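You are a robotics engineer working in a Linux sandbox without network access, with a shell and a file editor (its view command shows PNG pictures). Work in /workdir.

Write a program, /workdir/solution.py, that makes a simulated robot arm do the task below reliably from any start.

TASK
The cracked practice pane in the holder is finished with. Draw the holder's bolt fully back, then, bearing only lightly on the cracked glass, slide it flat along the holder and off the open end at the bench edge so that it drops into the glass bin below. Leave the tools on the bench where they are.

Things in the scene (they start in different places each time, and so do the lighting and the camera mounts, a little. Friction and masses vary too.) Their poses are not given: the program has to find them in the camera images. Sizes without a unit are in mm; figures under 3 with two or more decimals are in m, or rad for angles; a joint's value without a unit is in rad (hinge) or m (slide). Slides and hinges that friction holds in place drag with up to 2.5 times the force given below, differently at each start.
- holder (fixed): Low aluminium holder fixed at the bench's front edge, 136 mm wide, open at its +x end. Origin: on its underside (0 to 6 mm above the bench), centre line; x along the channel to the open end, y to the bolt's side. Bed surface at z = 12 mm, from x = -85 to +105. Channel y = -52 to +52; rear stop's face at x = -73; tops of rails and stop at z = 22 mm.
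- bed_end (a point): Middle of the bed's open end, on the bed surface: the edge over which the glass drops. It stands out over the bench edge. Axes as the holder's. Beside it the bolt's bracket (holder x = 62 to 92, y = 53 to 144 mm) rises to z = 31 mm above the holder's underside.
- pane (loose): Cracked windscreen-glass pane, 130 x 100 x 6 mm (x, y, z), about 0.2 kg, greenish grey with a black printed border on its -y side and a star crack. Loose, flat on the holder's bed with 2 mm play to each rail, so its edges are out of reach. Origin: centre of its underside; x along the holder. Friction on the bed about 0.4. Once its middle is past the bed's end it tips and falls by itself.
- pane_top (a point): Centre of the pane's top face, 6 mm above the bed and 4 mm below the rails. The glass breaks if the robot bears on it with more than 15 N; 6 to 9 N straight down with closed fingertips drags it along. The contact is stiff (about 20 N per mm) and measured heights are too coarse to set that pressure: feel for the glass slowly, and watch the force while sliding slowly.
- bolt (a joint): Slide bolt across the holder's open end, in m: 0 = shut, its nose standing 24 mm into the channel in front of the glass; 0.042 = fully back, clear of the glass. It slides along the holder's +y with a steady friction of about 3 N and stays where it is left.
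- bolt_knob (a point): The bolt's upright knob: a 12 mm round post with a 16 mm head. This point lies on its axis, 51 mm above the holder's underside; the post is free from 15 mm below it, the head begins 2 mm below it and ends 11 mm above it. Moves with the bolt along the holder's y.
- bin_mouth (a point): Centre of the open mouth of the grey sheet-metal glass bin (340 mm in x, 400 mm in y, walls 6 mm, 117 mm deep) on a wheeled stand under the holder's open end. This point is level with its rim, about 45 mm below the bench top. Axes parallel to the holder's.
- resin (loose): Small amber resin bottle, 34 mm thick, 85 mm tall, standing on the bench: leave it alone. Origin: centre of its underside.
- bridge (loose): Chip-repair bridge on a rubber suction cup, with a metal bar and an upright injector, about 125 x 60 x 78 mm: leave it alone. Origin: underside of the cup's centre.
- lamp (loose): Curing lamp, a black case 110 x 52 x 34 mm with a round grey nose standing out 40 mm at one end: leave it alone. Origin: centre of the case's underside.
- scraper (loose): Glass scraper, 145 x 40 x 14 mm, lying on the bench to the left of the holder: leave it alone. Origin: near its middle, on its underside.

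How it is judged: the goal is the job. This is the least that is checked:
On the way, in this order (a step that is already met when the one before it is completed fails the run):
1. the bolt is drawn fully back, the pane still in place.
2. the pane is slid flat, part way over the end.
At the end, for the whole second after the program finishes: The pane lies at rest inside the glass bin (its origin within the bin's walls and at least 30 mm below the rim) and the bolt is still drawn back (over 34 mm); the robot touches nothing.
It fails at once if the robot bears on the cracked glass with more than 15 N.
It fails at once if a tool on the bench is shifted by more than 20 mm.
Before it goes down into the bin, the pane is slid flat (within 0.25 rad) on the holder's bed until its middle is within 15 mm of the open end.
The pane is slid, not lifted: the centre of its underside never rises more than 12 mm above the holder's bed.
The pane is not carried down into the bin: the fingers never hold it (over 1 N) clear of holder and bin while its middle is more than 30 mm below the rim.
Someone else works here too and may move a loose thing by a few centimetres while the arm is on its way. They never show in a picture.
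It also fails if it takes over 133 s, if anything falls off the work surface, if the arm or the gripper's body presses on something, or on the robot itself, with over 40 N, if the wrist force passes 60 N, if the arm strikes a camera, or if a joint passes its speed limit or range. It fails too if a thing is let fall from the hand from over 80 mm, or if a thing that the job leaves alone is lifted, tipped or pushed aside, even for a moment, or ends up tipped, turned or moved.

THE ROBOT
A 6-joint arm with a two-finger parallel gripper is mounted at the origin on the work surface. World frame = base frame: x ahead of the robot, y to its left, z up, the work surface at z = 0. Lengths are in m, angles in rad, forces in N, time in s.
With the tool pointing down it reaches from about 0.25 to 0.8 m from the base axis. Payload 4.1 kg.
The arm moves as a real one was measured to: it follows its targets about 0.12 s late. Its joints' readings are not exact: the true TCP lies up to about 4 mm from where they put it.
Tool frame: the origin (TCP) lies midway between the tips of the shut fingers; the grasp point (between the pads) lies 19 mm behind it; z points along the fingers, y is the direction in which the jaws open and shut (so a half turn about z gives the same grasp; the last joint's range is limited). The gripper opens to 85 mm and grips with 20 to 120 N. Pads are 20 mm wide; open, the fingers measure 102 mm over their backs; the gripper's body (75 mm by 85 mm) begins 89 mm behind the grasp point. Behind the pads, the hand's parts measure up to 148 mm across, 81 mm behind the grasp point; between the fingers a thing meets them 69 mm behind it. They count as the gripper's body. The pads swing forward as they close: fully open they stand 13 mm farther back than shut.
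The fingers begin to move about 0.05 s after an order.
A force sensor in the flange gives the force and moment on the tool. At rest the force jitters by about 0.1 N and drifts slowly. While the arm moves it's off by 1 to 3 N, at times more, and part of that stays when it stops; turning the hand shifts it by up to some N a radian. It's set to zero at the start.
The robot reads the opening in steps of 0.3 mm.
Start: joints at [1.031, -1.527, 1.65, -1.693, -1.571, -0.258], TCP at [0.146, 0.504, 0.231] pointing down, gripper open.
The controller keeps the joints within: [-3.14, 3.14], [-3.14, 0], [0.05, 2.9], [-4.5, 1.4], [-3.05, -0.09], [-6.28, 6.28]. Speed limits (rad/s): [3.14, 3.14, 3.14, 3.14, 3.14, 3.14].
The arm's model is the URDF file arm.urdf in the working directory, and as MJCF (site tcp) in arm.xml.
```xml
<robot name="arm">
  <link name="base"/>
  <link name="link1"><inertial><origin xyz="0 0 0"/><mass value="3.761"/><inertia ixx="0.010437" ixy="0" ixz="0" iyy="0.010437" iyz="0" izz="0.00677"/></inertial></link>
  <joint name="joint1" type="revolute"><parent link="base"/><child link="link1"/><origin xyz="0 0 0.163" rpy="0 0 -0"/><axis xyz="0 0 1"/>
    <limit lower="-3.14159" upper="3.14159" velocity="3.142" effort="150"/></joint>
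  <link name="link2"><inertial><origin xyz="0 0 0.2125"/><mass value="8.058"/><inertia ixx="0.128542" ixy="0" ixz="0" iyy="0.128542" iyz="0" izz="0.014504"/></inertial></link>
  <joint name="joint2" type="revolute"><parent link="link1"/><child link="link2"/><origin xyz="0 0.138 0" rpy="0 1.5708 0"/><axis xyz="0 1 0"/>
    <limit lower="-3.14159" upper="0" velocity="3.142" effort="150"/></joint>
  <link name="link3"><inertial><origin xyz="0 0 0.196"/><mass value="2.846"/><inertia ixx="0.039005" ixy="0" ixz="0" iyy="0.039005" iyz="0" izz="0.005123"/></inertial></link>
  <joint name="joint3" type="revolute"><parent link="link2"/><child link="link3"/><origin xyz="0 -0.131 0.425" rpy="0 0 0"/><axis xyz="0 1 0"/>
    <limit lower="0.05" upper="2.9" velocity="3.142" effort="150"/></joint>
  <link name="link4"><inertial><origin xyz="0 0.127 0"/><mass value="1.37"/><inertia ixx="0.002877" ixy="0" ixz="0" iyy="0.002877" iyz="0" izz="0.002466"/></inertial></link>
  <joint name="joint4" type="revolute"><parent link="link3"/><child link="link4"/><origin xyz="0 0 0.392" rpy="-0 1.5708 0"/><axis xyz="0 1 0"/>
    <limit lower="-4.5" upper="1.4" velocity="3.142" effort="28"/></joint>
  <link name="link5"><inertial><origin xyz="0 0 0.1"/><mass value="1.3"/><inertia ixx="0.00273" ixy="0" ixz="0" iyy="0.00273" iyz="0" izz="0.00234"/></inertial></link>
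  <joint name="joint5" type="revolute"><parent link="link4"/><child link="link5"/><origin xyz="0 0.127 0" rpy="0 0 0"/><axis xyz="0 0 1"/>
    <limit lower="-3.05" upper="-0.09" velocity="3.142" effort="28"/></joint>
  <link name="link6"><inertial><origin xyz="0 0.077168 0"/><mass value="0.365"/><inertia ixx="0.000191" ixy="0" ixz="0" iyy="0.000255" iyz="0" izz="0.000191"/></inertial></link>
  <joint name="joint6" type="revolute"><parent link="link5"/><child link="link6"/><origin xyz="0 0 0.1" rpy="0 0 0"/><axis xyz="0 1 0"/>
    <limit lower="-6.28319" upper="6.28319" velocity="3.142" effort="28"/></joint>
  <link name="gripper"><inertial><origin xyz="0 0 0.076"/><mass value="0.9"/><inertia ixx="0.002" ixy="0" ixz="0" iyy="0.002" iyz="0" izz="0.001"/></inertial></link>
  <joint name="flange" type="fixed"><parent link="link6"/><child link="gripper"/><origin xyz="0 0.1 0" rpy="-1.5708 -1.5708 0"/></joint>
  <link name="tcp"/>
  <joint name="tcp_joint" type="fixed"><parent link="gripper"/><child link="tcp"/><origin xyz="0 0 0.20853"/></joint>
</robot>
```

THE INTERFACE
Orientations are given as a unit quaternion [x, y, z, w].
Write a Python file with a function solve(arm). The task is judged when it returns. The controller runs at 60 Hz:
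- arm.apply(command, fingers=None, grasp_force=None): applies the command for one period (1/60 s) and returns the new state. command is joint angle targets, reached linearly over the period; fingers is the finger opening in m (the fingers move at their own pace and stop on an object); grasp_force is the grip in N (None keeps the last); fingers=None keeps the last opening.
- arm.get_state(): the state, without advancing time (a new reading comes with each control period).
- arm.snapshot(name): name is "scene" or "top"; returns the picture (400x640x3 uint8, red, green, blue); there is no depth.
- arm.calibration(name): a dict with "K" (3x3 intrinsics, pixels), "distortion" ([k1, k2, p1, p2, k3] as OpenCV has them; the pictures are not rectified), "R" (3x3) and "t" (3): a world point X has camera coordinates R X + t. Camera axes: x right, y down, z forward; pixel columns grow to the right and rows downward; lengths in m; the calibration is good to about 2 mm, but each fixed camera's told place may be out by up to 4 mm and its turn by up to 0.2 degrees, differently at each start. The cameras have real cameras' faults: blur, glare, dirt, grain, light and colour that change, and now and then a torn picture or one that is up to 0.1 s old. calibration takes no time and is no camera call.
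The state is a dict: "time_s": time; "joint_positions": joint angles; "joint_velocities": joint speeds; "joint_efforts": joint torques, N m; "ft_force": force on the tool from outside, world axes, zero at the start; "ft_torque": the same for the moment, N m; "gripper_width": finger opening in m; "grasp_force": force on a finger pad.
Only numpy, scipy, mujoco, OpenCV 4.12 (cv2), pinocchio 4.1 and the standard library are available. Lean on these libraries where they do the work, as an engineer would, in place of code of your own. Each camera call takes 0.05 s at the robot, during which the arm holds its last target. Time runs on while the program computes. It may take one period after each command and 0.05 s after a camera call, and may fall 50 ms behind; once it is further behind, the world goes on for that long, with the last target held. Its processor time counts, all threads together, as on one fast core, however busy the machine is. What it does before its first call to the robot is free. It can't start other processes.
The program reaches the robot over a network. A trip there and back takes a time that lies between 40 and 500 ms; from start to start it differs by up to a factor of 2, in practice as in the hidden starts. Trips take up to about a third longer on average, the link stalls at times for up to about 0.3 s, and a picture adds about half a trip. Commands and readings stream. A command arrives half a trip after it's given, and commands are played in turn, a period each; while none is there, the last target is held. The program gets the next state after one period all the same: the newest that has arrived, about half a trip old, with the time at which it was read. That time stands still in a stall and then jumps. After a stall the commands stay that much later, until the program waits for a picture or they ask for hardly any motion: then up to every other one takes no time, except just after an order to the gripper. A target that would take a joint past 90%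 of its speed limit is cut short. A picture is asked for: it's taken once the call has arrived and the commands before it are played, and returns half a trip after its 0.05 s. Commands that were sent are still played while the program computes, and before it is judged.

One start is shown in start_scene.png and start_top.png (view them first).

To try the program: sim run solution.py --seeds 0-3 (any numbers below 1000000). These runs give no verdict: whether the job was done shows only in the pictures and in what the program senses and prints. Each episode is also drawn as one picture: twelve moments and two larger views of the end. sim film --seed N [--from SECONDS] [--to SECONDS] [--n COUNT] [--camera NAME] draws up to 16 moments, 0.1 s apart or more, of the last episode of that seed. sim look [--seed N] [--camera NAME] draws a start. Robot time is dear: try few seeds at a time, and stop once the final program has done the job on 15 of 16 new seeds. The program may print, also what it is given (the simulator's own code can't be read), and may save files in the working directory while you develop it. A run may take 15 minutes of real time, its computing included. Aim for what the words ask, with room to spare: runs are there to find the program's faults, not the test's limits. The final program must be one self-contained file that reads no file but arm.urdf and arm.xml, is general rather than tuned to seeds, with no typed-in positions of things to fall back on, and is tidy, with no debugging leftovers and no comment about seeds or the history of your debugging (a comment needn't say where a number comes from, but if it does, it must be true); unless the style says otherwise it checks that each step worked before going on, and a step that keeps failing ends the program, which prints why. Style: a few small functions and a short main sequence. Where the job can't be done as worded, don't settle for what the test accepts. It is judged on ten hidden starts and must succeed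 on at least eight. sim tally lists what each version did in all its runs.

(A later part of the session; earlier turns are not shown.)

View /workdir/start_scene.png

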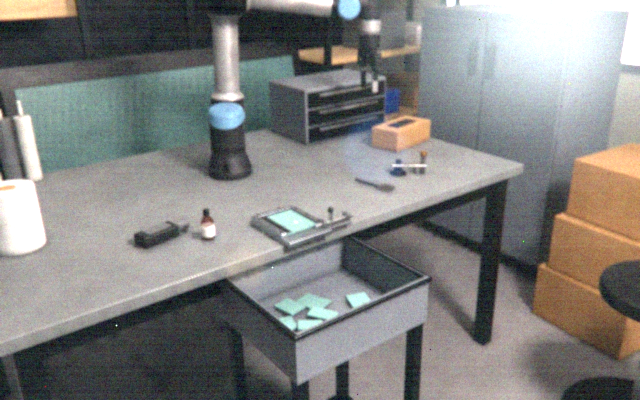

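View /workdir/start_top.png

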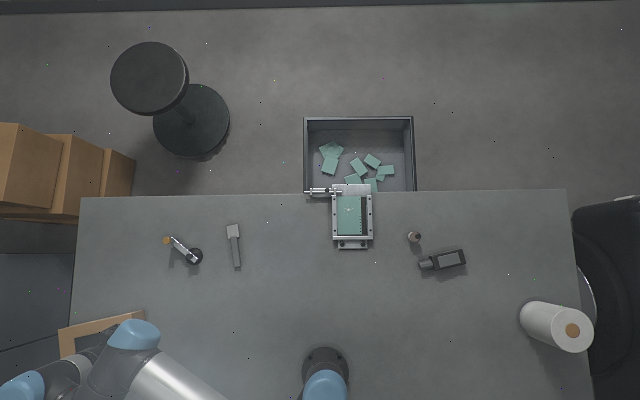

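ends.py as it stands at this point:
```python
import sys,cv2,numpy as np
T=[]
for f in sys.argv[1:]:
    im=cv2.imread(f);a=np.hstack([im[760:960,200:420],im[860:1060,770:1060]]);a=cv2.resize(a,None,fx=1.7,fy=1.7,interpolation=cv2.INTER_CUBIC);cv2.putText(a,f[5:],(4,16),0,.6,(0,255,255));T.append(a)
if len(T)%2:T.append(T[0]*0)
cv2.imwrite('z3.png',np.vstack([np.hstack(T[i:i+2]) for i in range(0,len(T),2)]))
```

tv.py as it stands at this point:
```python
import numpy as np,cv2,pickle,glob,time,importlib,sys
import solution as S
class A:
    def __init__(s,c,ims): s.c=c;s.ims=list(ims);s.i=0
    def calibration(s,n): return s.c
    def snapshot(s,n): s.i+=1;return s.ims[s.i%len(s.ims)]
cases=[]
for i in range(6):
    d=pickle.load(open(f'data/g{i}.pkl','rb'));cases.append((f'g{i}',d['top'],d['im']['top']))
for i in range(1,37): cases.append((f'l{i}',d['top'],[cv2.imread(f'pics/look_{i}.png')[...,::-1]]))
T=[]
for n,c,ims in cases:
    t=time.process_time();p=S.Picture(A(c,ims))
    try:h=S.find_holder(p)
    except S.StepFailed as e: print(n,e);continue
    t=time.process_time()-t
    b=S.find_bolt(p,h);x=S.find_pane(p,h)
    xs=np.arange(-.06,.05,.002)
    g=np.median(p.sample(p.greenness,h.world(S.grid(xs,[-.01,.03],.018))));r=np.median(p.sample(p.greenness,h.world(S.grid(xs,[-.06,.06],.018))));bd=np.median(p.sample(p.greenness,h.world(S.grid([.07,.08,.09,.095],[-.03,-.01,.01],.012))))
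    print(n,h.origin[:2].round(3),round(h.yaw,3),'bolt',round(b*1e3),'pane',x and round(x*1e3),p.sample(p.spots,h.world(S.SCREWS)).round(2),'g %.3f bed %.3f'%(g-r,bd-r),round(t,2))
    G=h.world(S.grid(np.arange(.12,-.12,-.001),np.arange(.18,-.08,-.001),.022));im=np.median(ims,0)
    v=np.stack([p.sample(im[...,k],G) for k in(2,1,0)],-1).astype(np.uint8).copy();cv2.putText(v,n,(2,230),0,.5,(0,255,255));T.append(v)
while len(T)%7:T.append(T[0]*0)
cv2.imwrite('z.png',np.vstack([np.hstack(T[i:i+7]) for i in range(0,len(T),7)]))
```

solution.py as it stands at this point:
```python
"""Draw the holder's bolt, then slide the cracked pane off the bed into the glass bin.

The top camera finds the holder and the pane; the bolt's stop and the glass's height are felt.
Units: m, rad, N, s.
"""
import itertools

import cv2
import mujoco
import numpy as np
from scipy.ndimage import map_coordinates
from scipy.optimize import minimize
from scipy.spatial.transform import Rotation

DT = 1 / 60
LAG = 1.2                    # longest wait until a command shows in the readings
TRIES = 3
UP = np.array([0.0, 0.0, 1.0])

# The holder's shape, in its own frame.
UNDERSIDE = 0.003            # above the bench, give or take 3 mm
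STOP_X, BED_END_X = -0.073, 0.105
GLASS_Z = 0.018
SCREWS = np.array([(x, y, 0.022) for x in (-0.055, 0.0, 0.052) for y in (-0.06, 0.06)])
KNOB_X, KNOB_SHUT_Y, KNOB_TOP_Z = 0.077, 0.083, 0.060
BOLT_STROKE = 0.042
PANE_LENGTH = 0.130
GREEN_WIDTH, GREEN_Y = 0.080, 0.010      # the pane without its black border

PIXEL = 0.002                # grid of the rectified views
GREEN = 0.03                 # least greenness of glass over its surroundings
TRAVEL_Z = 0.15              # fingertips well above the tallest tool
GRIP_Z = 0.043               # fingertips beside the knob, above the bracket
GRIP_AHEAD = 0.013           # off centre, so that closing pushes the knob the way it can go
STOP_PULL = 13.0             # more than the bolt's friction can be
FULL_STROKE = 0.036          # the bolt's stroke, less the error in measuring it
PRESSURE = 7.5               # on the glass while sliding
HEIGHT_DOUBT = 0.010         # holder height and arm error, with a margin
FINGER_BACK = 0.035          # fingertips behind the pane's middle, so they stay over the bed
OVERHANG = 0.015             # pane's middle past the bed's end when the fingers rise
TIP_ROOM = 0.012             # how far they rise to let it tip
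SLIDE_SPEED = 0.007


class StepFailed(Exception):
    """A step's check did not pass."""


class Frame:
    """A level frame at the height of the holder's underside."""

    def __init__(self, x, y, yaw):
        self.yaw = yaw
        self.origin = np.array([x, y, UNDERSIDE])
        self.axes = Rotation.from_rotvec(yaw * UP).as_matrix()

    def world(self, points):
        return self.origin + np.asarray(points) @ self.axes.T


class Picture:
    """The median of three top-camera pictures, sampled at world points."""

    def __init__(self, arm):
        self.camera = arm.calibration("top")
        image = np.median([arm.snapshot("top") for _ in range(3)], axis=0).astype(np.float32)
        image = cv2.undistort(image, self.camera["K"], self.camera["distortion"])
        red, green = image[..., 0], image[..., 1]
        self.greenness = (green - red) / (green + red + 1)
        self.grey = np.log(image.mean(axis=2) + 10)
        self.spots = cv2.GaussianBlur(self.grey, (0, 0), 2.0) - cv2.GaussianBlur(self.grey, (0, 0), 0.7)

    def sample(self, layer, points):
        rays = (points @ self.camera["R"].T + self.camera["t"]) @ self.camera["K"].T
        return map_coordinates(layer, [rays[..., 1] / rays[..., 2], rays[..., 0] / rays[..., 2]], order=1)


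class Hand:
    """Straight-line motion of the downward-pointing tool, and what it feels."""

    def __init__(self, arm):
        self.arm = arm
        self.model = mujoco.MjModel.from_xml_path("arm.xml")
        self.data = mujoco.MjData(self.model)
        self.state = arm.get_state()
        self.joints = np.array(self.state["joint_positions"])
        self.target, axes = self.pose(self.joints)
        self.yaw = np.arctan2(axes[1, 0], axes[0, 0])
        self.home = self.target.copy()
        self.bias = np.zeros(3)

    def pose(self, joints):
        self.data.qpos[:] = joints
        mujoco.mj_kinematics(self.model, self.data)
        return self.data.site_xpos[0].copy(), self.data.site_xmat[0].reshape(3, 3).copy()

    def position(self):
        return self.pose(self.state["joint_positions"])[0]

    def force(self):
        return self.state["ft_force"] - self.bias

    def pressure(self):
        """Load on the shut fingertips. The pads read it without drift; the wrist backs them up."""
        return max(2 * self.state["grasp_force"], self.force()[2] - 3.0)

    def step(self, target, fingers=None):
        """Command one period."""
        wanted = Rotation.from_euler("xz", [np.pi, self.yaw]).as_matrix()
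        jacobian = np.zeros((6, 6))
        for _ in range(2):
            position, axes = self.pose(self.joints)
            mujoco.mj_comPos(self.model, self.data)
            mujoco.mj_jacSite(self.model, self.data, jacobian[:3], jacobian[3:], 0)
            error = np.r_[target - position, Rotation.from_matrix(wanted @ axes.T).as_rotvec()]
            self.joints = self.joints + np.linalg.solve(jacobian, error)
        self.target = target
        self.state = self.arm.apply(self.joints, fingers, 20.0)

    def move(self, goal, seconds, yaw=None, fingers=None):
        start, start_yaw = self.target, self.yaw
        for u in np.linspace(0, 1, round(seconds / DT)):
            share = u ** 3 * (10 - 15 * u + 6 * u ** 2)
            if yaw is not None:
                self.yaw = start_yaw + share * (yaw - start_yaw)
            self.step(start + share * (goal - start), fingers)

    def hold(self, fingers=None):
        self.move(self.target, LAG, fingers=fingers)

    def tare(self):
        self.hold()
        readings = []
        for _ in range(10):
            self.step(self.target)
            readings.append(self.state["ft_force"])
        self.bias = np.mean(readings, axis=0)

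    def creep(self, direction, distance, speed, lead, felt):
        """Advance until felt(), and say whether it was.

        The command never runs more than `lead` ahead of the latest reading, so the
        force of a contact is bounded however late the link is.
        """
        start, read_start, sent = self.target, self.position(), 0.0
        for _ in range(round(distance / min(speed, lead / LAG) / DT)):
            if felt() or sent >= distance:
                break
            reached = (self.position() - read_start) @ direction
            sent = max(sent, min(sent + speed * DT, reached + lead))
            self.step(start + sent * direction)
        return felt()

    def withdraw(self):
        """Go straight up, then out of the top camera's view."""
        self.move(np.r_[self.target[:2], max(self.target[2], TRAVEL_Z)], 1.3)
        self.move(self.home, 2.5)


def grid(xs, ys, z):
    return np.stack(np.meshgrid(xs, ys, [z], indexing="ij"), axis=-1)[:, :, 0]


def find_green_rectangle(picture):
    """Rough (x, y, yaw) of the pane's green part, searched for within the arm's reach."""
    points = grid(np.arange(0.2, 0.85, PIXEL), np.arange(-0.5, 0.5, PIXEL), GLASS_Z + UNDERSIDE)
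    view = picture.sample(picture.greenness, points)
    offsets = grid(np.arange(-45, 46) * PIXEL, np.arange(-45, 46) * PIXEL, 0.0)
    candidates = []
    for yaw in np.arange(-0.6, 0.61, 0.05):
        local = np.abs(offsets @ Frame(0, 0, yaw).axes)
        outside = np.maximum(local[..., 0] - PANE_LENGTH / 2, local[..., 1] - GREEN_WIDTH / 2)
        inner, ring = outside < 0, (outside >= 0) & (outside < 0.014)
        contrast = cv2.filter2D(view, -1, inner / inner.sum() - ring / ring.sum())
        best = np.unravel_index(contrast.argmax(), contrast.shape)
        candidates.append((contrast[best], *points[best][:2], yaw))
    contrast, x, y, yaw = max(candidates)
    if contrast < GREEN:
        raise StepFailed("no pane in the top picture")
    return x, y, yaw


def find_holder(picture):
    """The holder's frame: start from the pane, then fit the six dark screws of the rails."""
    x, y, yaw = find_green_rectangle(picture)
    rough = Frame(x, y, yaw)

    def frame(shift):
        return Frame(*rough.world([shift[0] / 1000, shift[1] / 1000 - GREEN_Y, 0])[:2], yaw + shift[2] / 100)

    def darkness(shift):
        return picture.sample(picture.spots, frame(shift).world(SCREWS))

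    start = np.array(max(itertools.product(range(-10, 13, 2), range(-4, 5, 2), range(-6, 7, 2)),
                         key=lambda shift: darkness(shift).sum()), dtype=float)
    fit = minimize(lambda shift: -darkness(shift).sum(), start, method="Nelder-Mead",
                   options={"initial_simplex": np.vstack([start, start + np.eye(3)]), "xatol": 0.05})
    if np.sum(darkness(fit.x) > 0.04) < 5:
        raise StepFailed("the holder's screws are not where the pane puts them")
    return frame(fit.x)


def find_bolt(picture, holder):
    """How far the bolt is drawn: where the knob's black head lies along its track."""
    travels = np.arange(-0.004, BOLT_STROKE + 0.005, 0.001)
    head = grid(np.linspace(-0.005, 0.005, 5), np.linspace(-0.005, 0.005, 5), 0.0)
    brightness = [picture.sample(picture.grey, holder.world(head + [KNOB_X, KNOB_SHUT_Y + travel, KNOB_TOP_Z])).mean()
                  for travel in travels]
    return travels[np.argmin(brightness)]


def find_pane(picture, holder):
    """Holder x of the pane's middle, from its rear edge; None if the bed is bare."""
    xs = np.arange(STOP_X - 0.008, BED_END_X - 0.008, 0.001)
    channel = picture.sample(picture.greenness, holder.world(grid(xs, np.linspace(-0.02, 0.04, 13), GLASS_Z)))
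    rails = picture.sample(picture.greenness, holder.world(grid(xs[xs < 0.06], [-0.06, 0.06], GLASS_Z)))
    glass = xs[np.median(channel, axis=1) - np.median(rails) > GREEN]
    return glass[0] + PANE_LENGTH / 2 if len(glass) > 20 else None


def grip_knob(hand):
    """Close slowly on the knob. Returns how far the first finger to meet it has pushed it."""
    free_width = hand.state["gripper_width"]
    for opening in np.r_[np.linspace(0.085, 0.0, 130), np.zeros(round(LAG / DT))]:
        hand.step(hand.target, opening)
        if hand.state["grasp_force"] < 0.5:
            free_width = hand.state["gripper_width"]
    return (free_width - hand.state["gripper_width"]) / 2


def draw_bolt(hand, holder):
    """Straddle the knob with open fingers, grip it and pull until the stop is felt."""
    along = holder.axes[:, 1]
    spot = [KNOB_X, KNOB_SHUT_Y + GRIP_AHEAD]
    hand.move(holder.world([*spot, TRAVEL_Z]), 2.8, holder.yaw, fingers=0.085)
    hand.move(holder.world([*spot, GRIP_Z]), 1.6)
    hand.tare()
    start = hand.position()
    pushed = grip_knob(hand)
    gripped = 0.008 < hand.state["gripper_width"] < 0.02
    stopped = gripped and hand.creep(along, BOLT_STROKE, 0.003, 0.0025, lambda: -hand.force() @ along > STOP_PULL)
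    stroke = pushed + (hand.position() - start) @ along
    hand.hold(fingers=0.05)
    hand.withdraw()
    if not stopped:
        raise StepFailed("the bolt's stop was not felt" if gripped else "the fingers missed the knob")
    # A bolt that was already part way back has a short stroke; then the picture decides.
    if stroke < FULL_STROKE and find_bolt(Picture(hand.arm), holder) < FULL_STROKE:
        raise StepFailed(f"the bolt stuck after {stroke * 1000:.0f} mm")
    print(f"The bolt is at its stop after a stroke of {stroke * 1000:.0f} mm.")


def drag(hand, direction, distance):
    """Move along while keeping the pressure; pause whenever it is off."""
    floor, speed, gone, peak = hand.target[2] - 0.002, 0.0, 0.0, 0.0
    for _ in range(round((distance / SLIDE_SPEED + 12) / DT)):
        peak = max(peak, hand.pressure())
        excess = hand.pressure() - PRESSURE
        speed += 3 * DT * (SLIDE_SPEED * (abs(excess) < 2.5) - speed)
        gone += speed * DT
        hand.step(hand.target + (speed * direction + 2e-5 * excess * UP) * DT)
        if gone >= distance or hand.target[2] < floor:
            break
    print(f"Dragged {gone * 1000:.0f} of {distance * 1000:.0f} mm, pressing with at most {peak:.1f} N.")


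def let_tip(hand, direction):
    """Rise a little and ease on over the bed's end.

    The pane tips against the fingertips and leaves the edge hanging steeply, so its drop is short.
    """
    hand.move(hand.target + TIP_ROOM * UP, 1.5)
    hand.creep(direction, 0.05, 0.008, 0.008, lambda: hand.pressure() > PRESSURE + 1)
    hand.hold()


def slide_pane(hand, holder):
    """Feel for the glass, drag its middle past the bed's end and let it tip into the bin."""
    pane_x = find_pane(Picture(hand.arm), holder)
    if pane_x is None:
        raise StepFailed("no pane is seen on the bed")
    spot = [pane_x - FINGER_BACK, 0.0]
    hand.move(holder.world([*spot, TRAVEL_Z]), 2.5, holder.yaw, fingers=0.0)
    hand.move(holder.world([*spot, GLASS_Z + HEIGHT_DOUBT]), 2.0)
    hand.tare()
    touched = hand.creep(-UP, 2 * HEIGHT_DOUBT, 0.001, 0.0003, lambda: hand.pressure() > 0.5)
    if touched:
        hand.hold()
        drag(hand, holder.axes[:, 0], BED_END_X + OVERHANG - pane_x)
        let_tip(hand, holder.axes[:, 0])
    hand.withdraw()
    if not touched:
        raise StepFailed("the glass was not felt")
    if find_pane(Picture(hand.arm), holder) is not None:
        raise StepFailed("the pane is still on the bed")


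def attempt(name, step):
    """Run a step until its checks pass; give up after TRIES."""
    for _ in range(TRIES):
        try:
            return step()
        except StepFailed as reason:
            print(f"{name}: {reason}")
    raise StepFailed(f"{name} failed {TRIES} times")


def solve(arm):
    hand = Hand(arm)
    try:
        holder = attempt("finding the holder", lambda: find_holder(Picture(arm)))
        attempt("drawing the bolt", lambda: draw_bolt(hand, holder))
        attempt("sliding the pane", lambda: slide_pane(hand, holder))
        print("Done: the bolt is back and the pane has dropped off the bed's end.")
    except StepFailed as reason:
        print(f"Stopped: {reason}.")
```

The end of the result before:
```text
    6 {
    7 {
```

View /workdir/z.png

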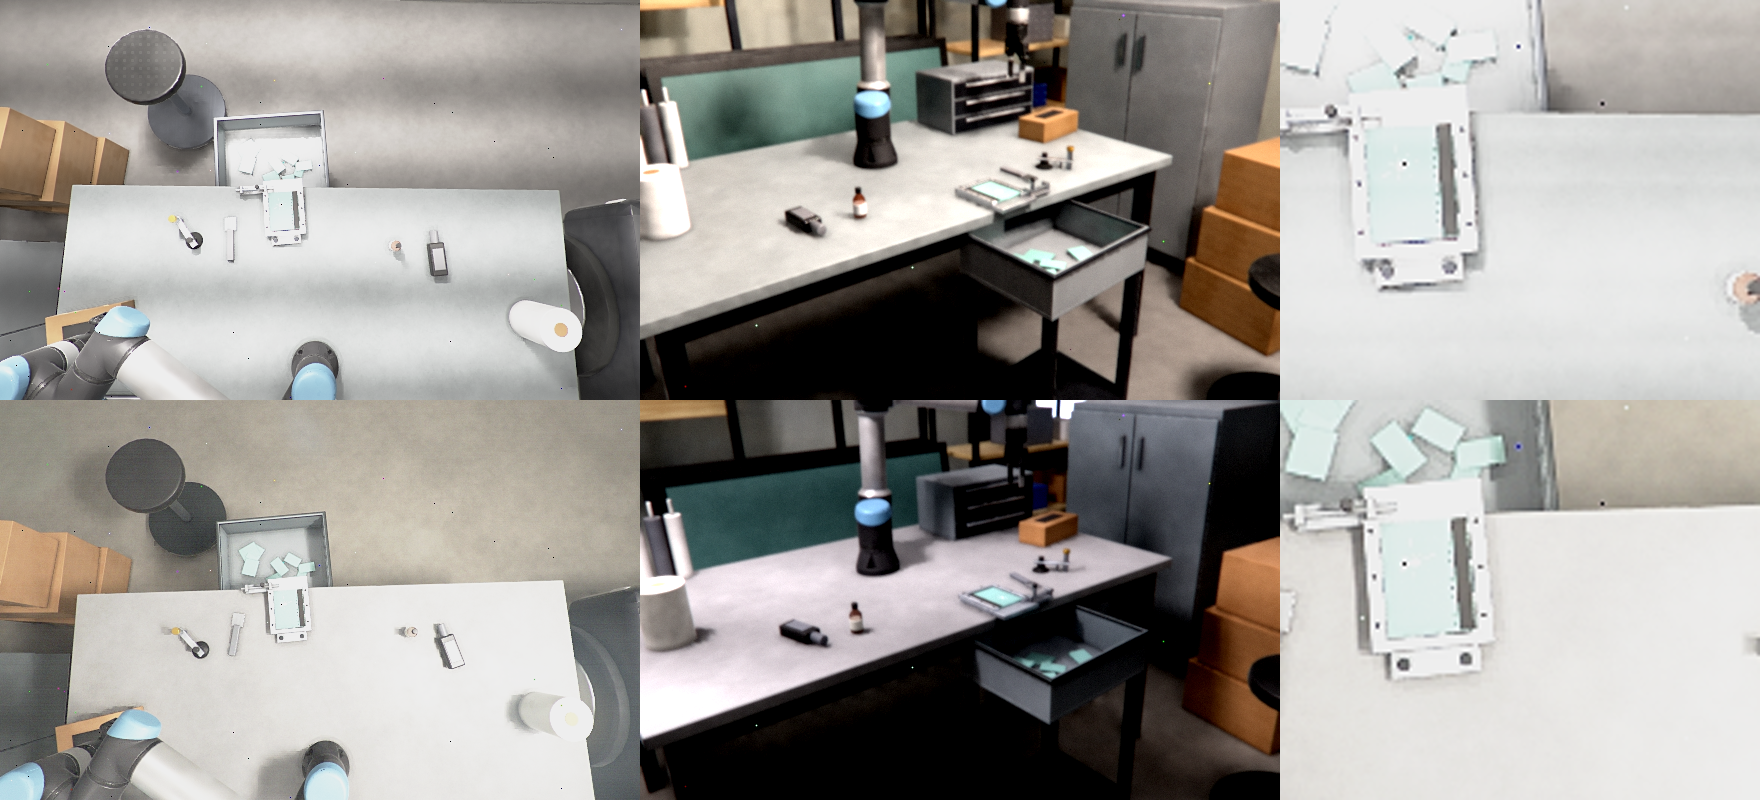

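```bash
cd /workdir; for s in $(seq 200 399); do sim look --seed $s --camera top >/dev/null; done; ls pics/look_* | wc -l
python - <<'E'
import cv2,numpy as np
R=[]
for i in range(1,237):
    im=cv2.imread(f'pics/look_{i}.png');c=im[160:270,255:385];R.append((np.median(c[50:]),i,c))
R.sort(key=lambda r:r[0]);print([int(r[0]) for r in R])
T=[]
for m,i,c in R[:7]+R[-28:]:
    c=cv2.resize(c,None,fx=2,fy=2,interpolation=cv2.INTER_CUBIC);cv2.putText(c,str(i),(2,215),0,.5,(0,0,255));T.append(c)
cv2.imwrite('z.png',np.vstack([np.hstack(T[i:i+7]) for i in range(0,35,7)]))
E
```

View /workdir/z.png

```text
236
[93, 96, 98, 99, 100, 100, 100, 100, 100, 101, 101, 102, 102, 102, 103, 103, 103, 104, 104, 105, 105, 106, 106, 106, 107, 107, 107, 107, 107, 108, 108, 108, 108, 109, 109, 109, 109, 110, 110, 111, 112, 113, 113, 113, 113, 113, 113, 114, 114, 114, 114, 115, 115, 115, 115, 115, 115, 115, 115, 116, 116, 116, 116, 116, 116, 116, 117, 117, 117, 118, 118, 118, 118, 118, 119, 119, 119, 119, 119, 119, 120, 120, 121, 121, 122, 122, 122, 123, 123, 123, 124, 124, 125, 126, 126, 126, 126, 126, 126, 126, 127, 127, 127, 127, 128, 128, 128, 128, 129, 130, 130, 130, 130, 131, 131, 132, 133, 133, 133, 133, 133, 134, 134, 134, 134, 134, 135, 135, 135, 136, 136, 136, 136, 137, 137, 137, 137, 138, 138, 138, 138, 139, 139, 139, 139, 139, 139, 139, 140, 140, 140, 141, 141, 141, 141, 141, 142, 142, 143, 144, 144, 144, 144, 146, 147, 148, 148, 148, 148, 148, 149, 149, 150, 150, 151, 151, 151, 151, 151, 151, 151, 151, 151, 151, 152, 152, 153, 153, 153, 154, 155, 156, 157, 157, 157, 159, 159, 160, 160, 161, 161, 162, 162, 164, 164, 164, 166, 166, 166, 167, 168, 169, 170, 170, 171, 176, 177, 177, 178, 179, 180, 182, 183, 184, 185, 196, 197, 200, 205, 206, 207, 209, 211, 213, 224, 232]
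```

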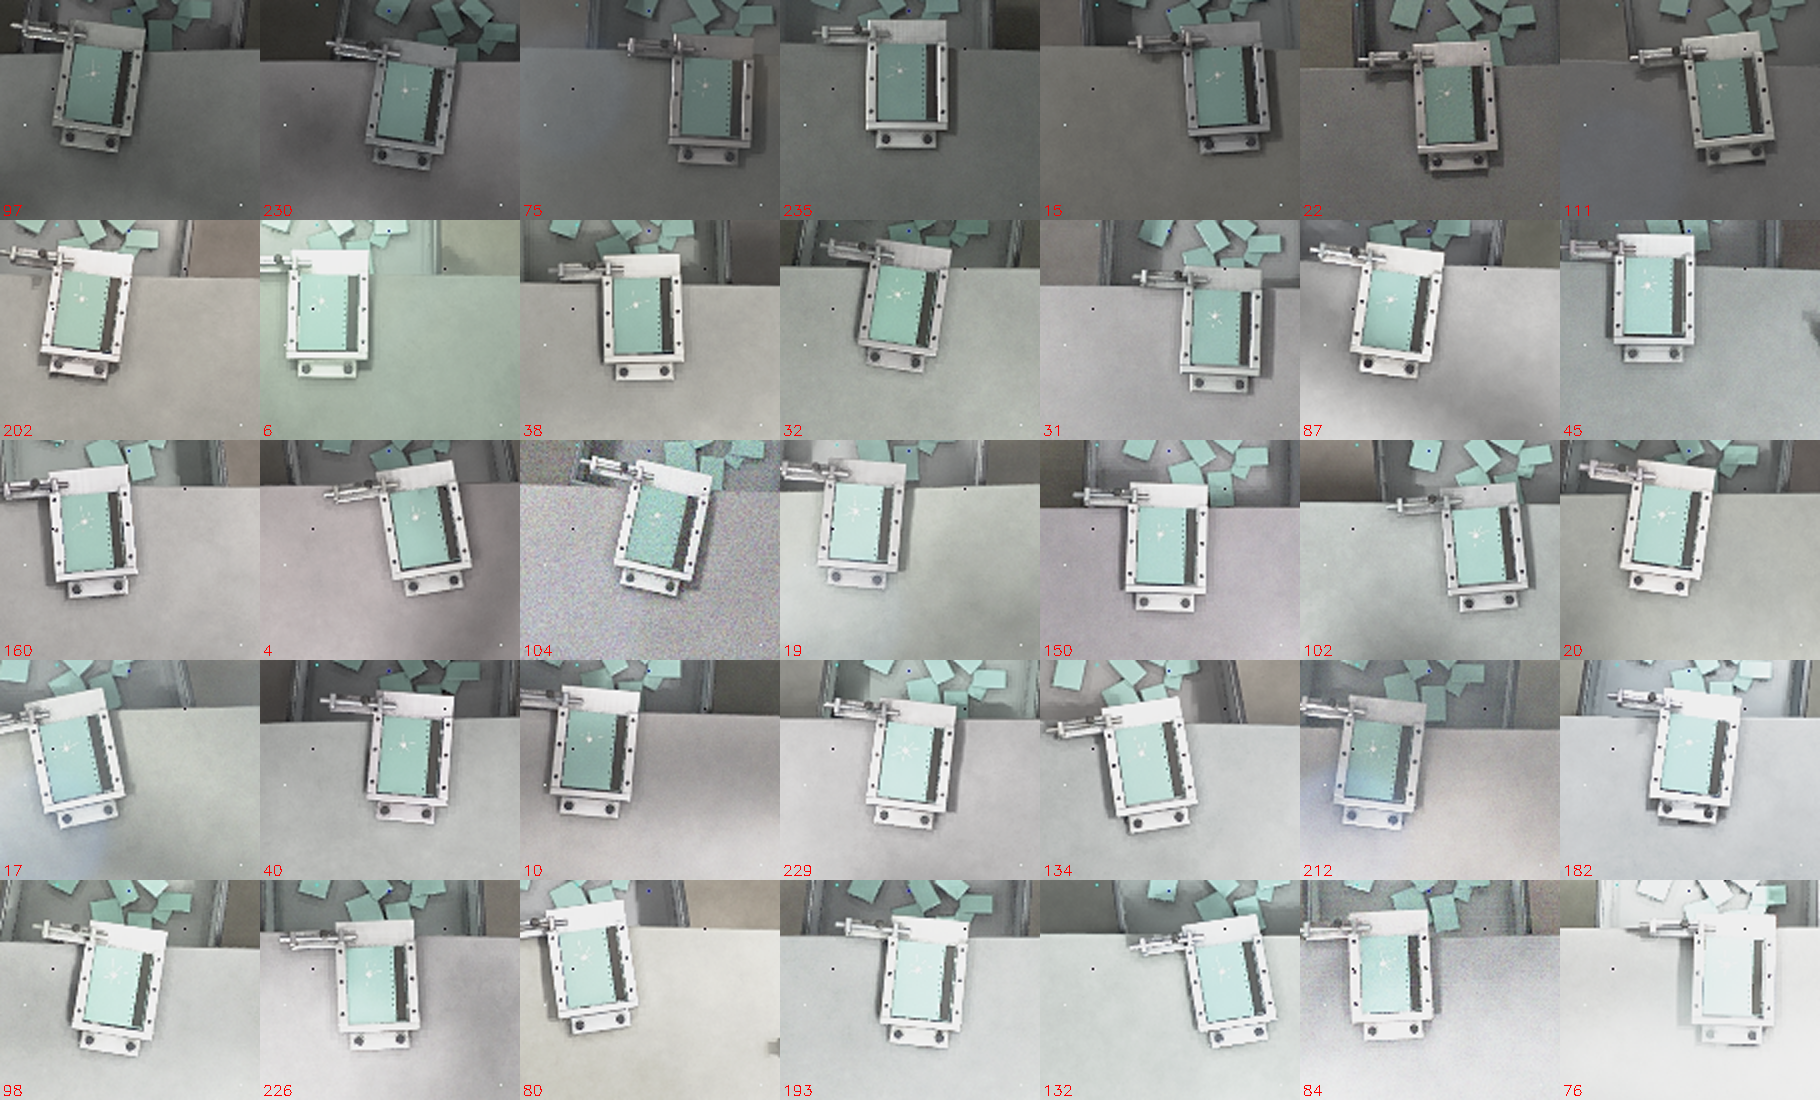

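```bash
cd /workdir; cp solution.py v6.py; python - <<'E'
s=open('/workdir/solution.py').read()
def rep(a,b):
    global s
    assert s.count(a)==1,a
    s=s.replace(a,b)
rep('''        red, green = image[..., 0], image[..., 1]
        self.greenness = (green - red) / (green + red + 1)
        self.grey = np.log(image.mean(axis=2) + 10)
''','''        light = np.log((image + 10) / (265 - image))    # keeps contrast in shade and in glare
        self.greenness = light[..., 1] - light[..., 0]
        self.grey = light.mean(axis=2)
''')
rep("GREEN_WIDTH, GREEN_Y = 0.080, 0.010      # the pane without its black border","PANE_WIDTH, BORDER_Y = 0.100, -0.030     # black below this y, green above it")
rep("GREEN = 0.03                 # least greenness of glass over its surroundings","GREEN, BLACK = 0.4, 1.5      # usual contrast of the glass's colour and of its border")
a=s.index('def find_green_rectangle');b=s.index('    def darkness')
s=s[:a]+'''def guess_pane(picture):
    """Rough frame of the pane: a green field with a black border, sought within the arm's reach."""
    points = grid(np.arange(0.2, 0.85, PIXEL), np.arange(-0.5, 0.5, PIXEL), GLASS_Z + UNDERSIDE)
    greenness, grey = picture.sample(picture.greenness, points), picture.sample(picture.grey, points)
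    offsets = grid(np.arange(-45, 46) * PIXEL, np.arange(-45, 46) * PIXEL, 0.0)

    def mean(view, yaw, low_y, high_y):
        local = offsets @ Frame(0, 0, yaw).axes
        strip = (abs(local[..., 0]) < PANE_LENGTH / 2) & (local[..., 1] > low_y) & (local[..., 1] < high_y)
        return cv2.filter2D(view, -1, strip / strip.sum())

    edge, rail = PANE_WIDTH / 2, PANE_WIDTH / 2 + 0.016
    candidates = []
    for yaw in np.arange(-0.5, 0.51, 0.05):
        green = mean(greenness, yaw, BORDER_Y, edge) - mean(greenness, yaw, edge, rail)
        beside = np.minimum(mean(grey, yaw, BORDER_Y, edge), mean(grey, yaw, -rail, -edge))
        black = beside - mean(grey, yaw, -edge, BORDER_Y)
        score = np.maximum(green + 0.1 * GREEN, 0) * np.maximum(black, 0)
        best = np.unravel_index(score.argmax(), score.shape)
        candidates.append((score[best], *points[best][:2], yaw))
    return Frame(*max(candidates)[1:])


def find_holder(picture):
    """The holder's frame: start from the pane, then fit the six dark screws of the rails."""
    rough = guess_pane(picture)

    def frame(shift):
        """The rough frame, shifted by (mm, mm, hundredths of a radian)."""
        return Frame(*rough.world([shift[0] / 1000, shift[1] / 1000, 0])[:2], rough.yaw + shift[2] / 100)

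'''+s[b:]
a=s.index('    channel = picture');b=s.index('def grip_knob')
s=s[:a]+'''
    def profile(layer, low_y, high_y):
        return np.median(picture.sample(layer, holder.world(grid(xs, np.linspace(low_y, high_y, 13), GLASS_Z))), axis=1)

    green = profile(picture.greenness, -0.02, 0.04) - np.median(profile(picture.greenness, 0.057, 0.063))
    black = profile(picture.grey, -0.02, 0.04) - profile(picture.grey, -0.042, -0.034)
    glass = xs[(green / GREEN + black / BLACK) / 2 > 0.35]
    return glass[0] + PANE_LENGTH / 2 if len(glass) > 20 else None


'''+s[b:]
open('/workdir/solution.py','w').write(s)
E
cat > tv.py <<'E'
import numpy as np,cv2,pickle,glob,time,sys,multiprocessing as mp
import solution as S, v6
cv2.setNumThreads(1)
class A:
    def __init__(s,c,ims): s.c=c;s.ims=list(ims);s.i=0
    def calibration(s,n): return s.c
    def snapshot(s,n): s.i+=1;return s.ims[s.i%len(s.ims)]
cases=[]
for i in range(8):
    d=pickle.load(open(f'data/g{i}.pkl','rb'));cases.append((f'g{i}',d['top'],d['im']['top']))
c0=cases[0][1]
for i in range(1,237): cases.append((f'l{i}',c0,[cv2.imread(f'pics/look_{i}.png')[...,::-1]]))
def cues(p,h,xs):
    pr=lambda L,a,b:np.median(p.sample(L,h.world(S.grid(xs,np.linspace(a,b,13),.018))))
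    return pr(p.greenness,-.02,.04)-np.median(p.sample(p.greenness,h.world(S.grid(np.arange(-.08,.09,.002),[.06],.018)))),pr(p.grey,-.02,.04)-pr(p.grey,-.042,-.034)
def job(k):
    n,c,ims=cases[k];t=time.process_time();p=S.Picture(A(c,ims));r=S.guess_pane(p);t=time.process_time()-t
    try:h=S.find_holder(p)
    except S.StepFailed as e: print(n,e,r.origin,r.yaw);return None
    try:h6=v6.find_holder(v6.Picture(A(c,ims)));dd=np.linalg.norm(h6.origin-h.origin)*1e3;dy=h6.yaw-h.yaw
    except v6.StepFailed: dd=dy=0;print(n,'old failed')
    off=(h.origin-r.origin)@r.axes*1e3;x=S.find_pane(p,h);sp=np.sort(p.sample(p.spots,h.world(S.SCREWS)))
    g,b=cues(p,h,np.arange(-.06,.05,.002));g0,b0=cues(p,h,np.arange(.085,.097,.002))
    G=h.world(S.grid(np.arange(.12,-.12,-.0025),np.arange(.15,-.08,-.0025),.022));im=np.median(ims,0)
    v=np.stack([p.sample(im[...,k],G) for k in(2,1,0)],-1).astype(np.uint8)
    return n,[off[0],off[1],(h.yaw-r.yaw)*100,dd,dy*100,np.nan if x is None else x*1e3,sp[1],g,b,(g/S.GREEN+b/S.BLACK)/2,g0,b0,(g0/S.GREEN+b0/S.BLACK)/2,S.find_bolt(p,h)*1e3,t],v
if __name__=='__main__':
    with mp.Pool(4) as P:R=[r for r in P.map(job,range(len(cases))) if r]
    M=np.array([r[1] for r in R]);print(len(R))
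    for j,nm in enumerate('offx offy offyaw d_old dyaw_old pane screw2 green black ev bedgreen bedblack bedev bolt t'.split()): print(nm,np.percentile(M[:,j],[0,2,50,98,100]).round(2),R[M[:,j].argmin()][0],R[M[:,j].argmax()][0])
    T=[r[2] for r in R]
    while len(T)%20:T.append(T[0]*0)
    cv2.imwrite('z.png',np.vstack([np.hstack(T[i:i+20]) for i in range(0,len(T),20)]))
    for f in glob.glob('data/r*.pkl'):
        D=pickle.load(open(f,'rb'));ims=[i[2] for i in D['ims']];c=D['cal']['top'];h=S.find_holder(S.Picture(A(c,ims[:3])));p=S.Picture(A(c,ims[-1:]))
        print(f,S.find_pane(p,h),np.round(cues(p,h,np.arange(-.06,.05,.002)),2),round(S.find_bolt(p,h)*1e3))
E
OMP_NUM_THREADS=1 python tv.py
```

View /workdir/z.png

```text
l193 old failed
g7 old failed
l91 old failed
l98 old failed
l225 old failed
l76 old failed
l80 old failed
244
offx [ 0.81  1.78  4.71  8.13 10.04] l1 l108
offy [-3.34 -2.23  0.03  1.57  2.19] l146 l162
offyaw [-7.46 -3.46 -0.43  3.29  4.36] l161 l126
d_old [0.000e+00 0.000e+00 2.000e-02 1.060e+00 5.622e+02] g7 l35
dyaw_old [-1.99 -0.54 -0.    1.04 51.25] l207 l35
pane [-16.  -9.  -5.  -2.  43.] l204 l24
screw2 [0.08 0.22 0.46 0.71 0.83] l225 l169
green [0.16 0.26 0.44 0.72 0.77] l24 l74
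black [0.41 0.83 1.31 2.03 2.16] l225 l229
ev [0.35 0.61 0.98 1.49 1.52] l24 l98
bedgreen [-0.07 -0.03  0.    0.04  0.08] l164 l157
bedblack [-0.4  -0.26 -0.03  0.23  0.32] l121 l23
bedev [-0.12 -0.09 -0.01  0.08  0.12] l231 l157
bolt [-4. -4.  0.  5.  6.] l7 l160
t [1.02 1.02 1.11 1.64 1.69] l219 l59
data/r3629.pkl None [0.01 0.27] 42
data/r1817.pkl None [0.02 0.14] 39
data/r1740.pkl None [-0.01 -0.07] 40
data/r9669.pkl None [-0.02  0.03] 40
data/r2422.pkl None [0.02 0.1 ] 39
```

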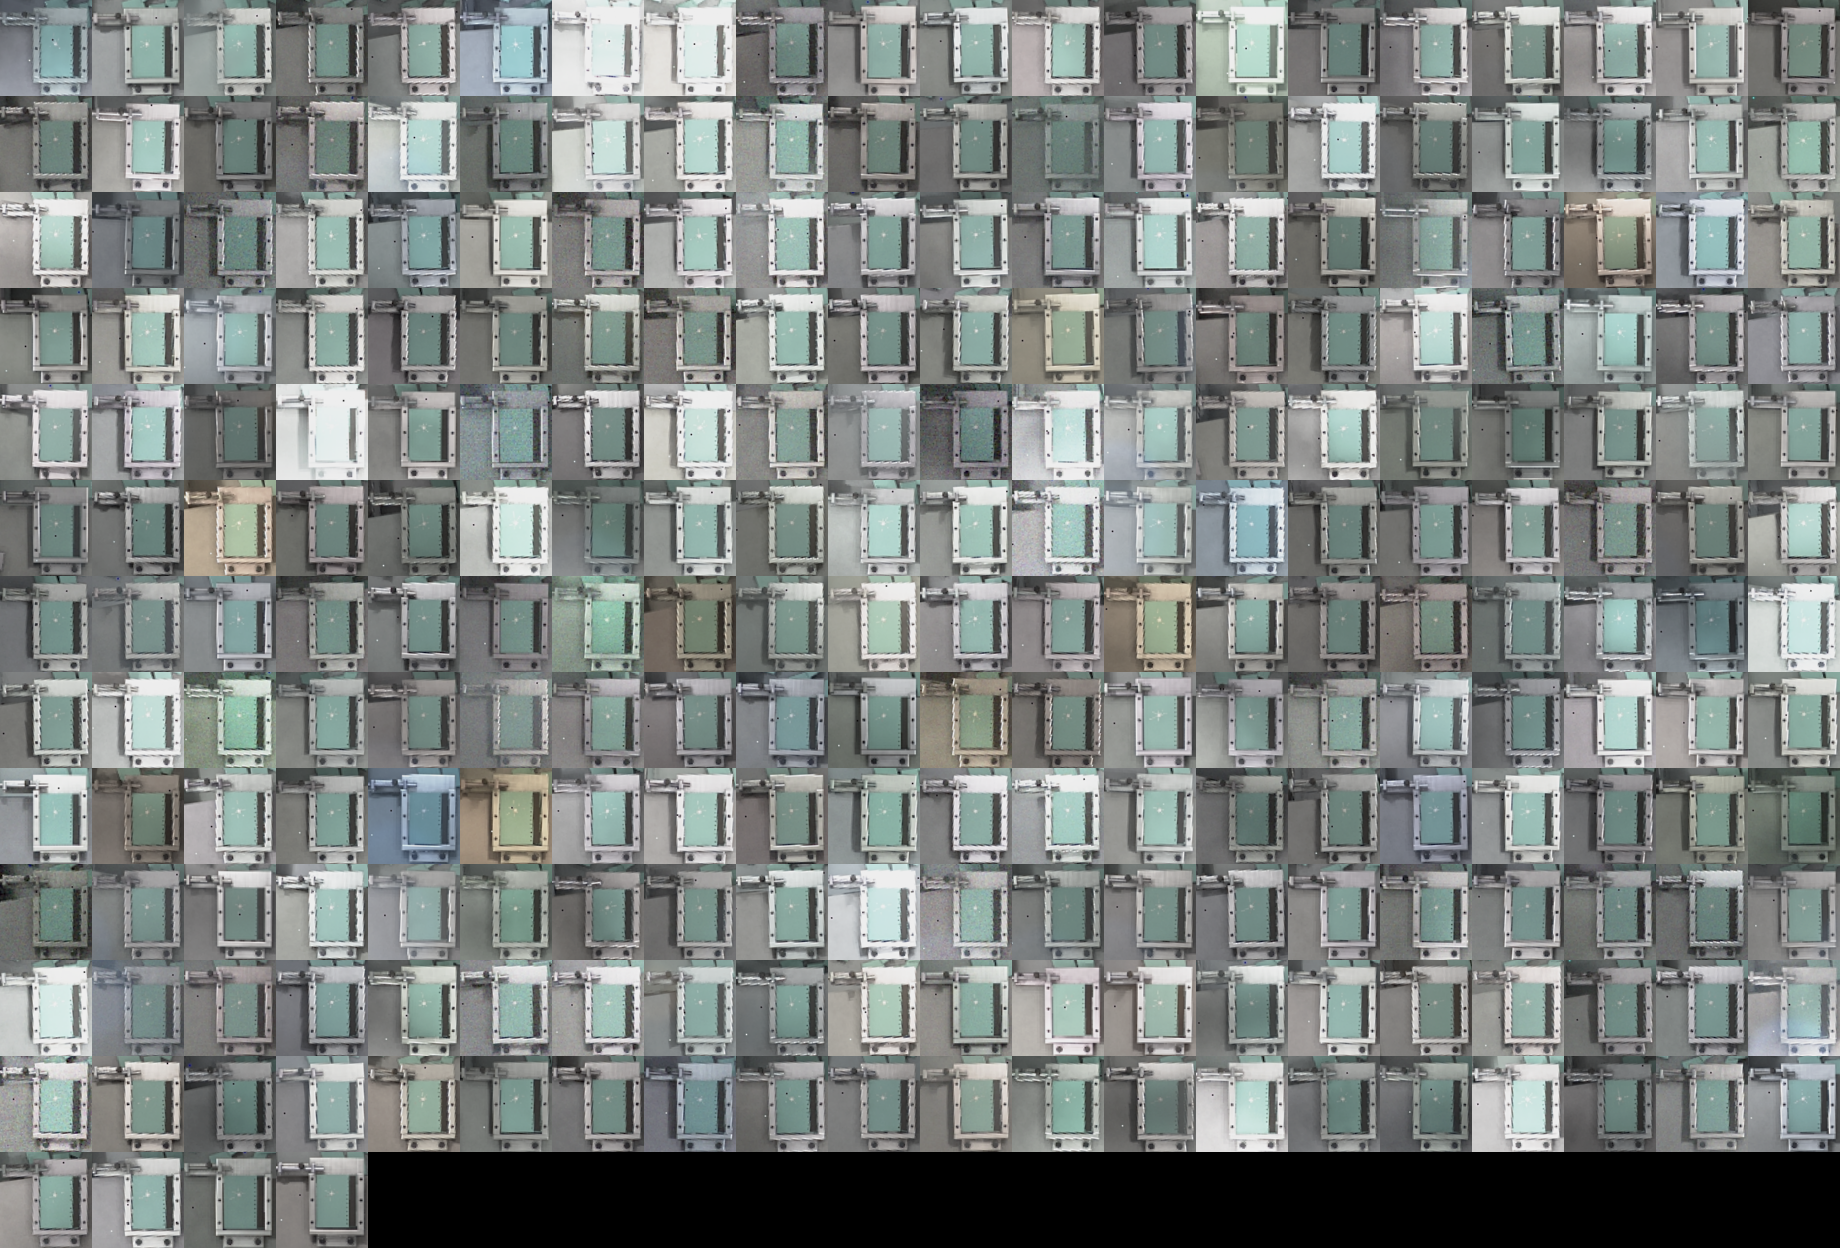

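```bash
cd /workdir; python - <<'E'
s=open('/workdir/solution.py').read()
def rep(a,b):
    global s
    assert s.count(a)==1,a
    s=s.replace(a,b)
rep('''    glass = xs[(green / GREEN + black / BLACK) / 2 > 0.35]
    return glass[0] + PANE_LENGTH / 2 if len(glass) > 20 else None
''','''    likeness = 0.65 * green / GREEN + 0.35 * black / BLACK
    level = np.convolve(likeness, np.ones(50) / 50, "valid").max()
    if level < 0.25:
        return None
    fits = [np.sum(likeness[(xs >= x) & (xs < x + PANE_LENGTH)] - level / 2) for x in xs]
    return xs[np.argmax(fits)] + PANE_LENGTH / 2
''')
rep('''"""Holder x of the pane's middle, from its rear edge; None if the bed is bare."""''','''"""Holder x of the pane's middle, by its colour and its border; None if the bed is bare."""''')
rep("darkness(fit.x) > 0.04","darkness(fit.x) > 0.06")
rep("import itertools\n","import itertools\nfrom types import SimpleNamespace\n")
rep("def slide_pane(hand, holder):","def slide_pane(hand, holder, glass):")
rep("GLASS_Z + HEIGHT_DOUBT]), 2.0)","glass.z + glass.doubt]), 2.0)")
rep("-UP, 2 * HEIGHT_DOUBT,","-UP, 2 * glass.doubt,")
rep('''    if touched:
        hand.hold()
''','''    if touched:
        hand.hold()
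        glass.z, glass.doubt = hand.position()[2] - UNDERSIDE, 0.002
''')
rep('''    hand = Hand(arm)
''','''    hand = Hand(arm)
    glass = SimpleNamespace(z=GLASS_Z, doubt=HEIGHT_DOUBT)    # its height, refined once it is felt
''')
rep("slide_pane(hand, holder))","slide_pane(hand, holder, glass))")
open('/workdir/solution.py','w').write(s)
E
OMP_NUM_THREADS=1 python tv.py | grep -v "old failed"
cat solution.py > dev.py; cat >> dev.py <<'E'
_n={'b':0,'d':0};_creep=Hand.creep;_drag=drag
def _c(s,direction,distance,speed,lead,felt):
    if distance==BOLT_STROKE and not _n['b']: _n['b']=1;distance=.008
    return _creep(s,direction,distance,speed,lead,felt)
Hand.creep=_c
def drag(h,d,dist):
    if not _n['d']: _n['d']=1;dist=.06
    _drag(h,d,dist)
E
cat log_tail.py >> dev.py; sim run dev.py --seeds 3005; python ends.py pics/film_*_3005.png
```

View /workdir/z3.png

```text
244
offx [ 0.81  1.78  4.71  8.13 10.04] l1 l108
offy [-3.34 -2.23  0.03  1.57  2.19] l146 l162
offyaw [-7.46 -3.46 -0.43  3.29  4.36] l161 l126
d_old [0.000e+00 0.000e+00 2.000e-02 1.060e+00 5.622e+02] g7 l35
dyaw_old [-1.99 -0.54 -0.    1.04 51.25] l207 l35
pane [-7. -7. -4. -1. -1.] g1 l64
screw2 [0.08 0.22 0.46 0.71 0.83] l225 l169
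green [0.16 0.26 0.44 0.72 0.77] l24 l74
black [0.41 0.83 1.31 2.03 2.16] l225 l229
ev [0.35 0.61 0.98 1.49 1.52] l24 l98
bedgreen [-0.07 -0.03  0.    0.04  0.08] l164 l157
bedblack [-0.4  -0.26 -0.03  0.23  0.32] l121 l23
bedev [-0.12 -0.09 -0.01  0.08  0.12] l231 l157
bolt [-4. -4.  0.  5.  6.] l7 l160
t [0.98 1.04 1.28 1.76 1.81] l31 l20
data/r3629.pkl None [0.01 0.27] 42
data/r1817.pkl None [0.02 0.14] 39
data/r1740.pkl None [-0.01 -0.07] 40
data/r9669.pkl None [-0.02  0.03] 40
data/r2422.pkl None [0.02 0.1 ] 39
seed 3005: ran (128.84 s, 0.91 s of it while the program computed)
  peaks (forces smoothed over 0.04 s; joint_speed as a share of its limit): {'wrist_N': 16.54, 'joint_speed': 0.29}
  printed:
    drawing the bolt: the bolt's stop was not felt
    The bolt is at its stop after a stroke of 37 mm.
    Dragged 60 of 60 mm, pressing with at most 7.7 N.
    sliding the pane: the pane is still on the bed
    Dragged 61 of 61 mm, pressing with at most 7.7 N.
    Done: the bolt is back and the pane has dropped off the bed's end.
    log 0454
seed 3005 drawn, picture: /workdir/pics/film_41_3005.png
1 run
```

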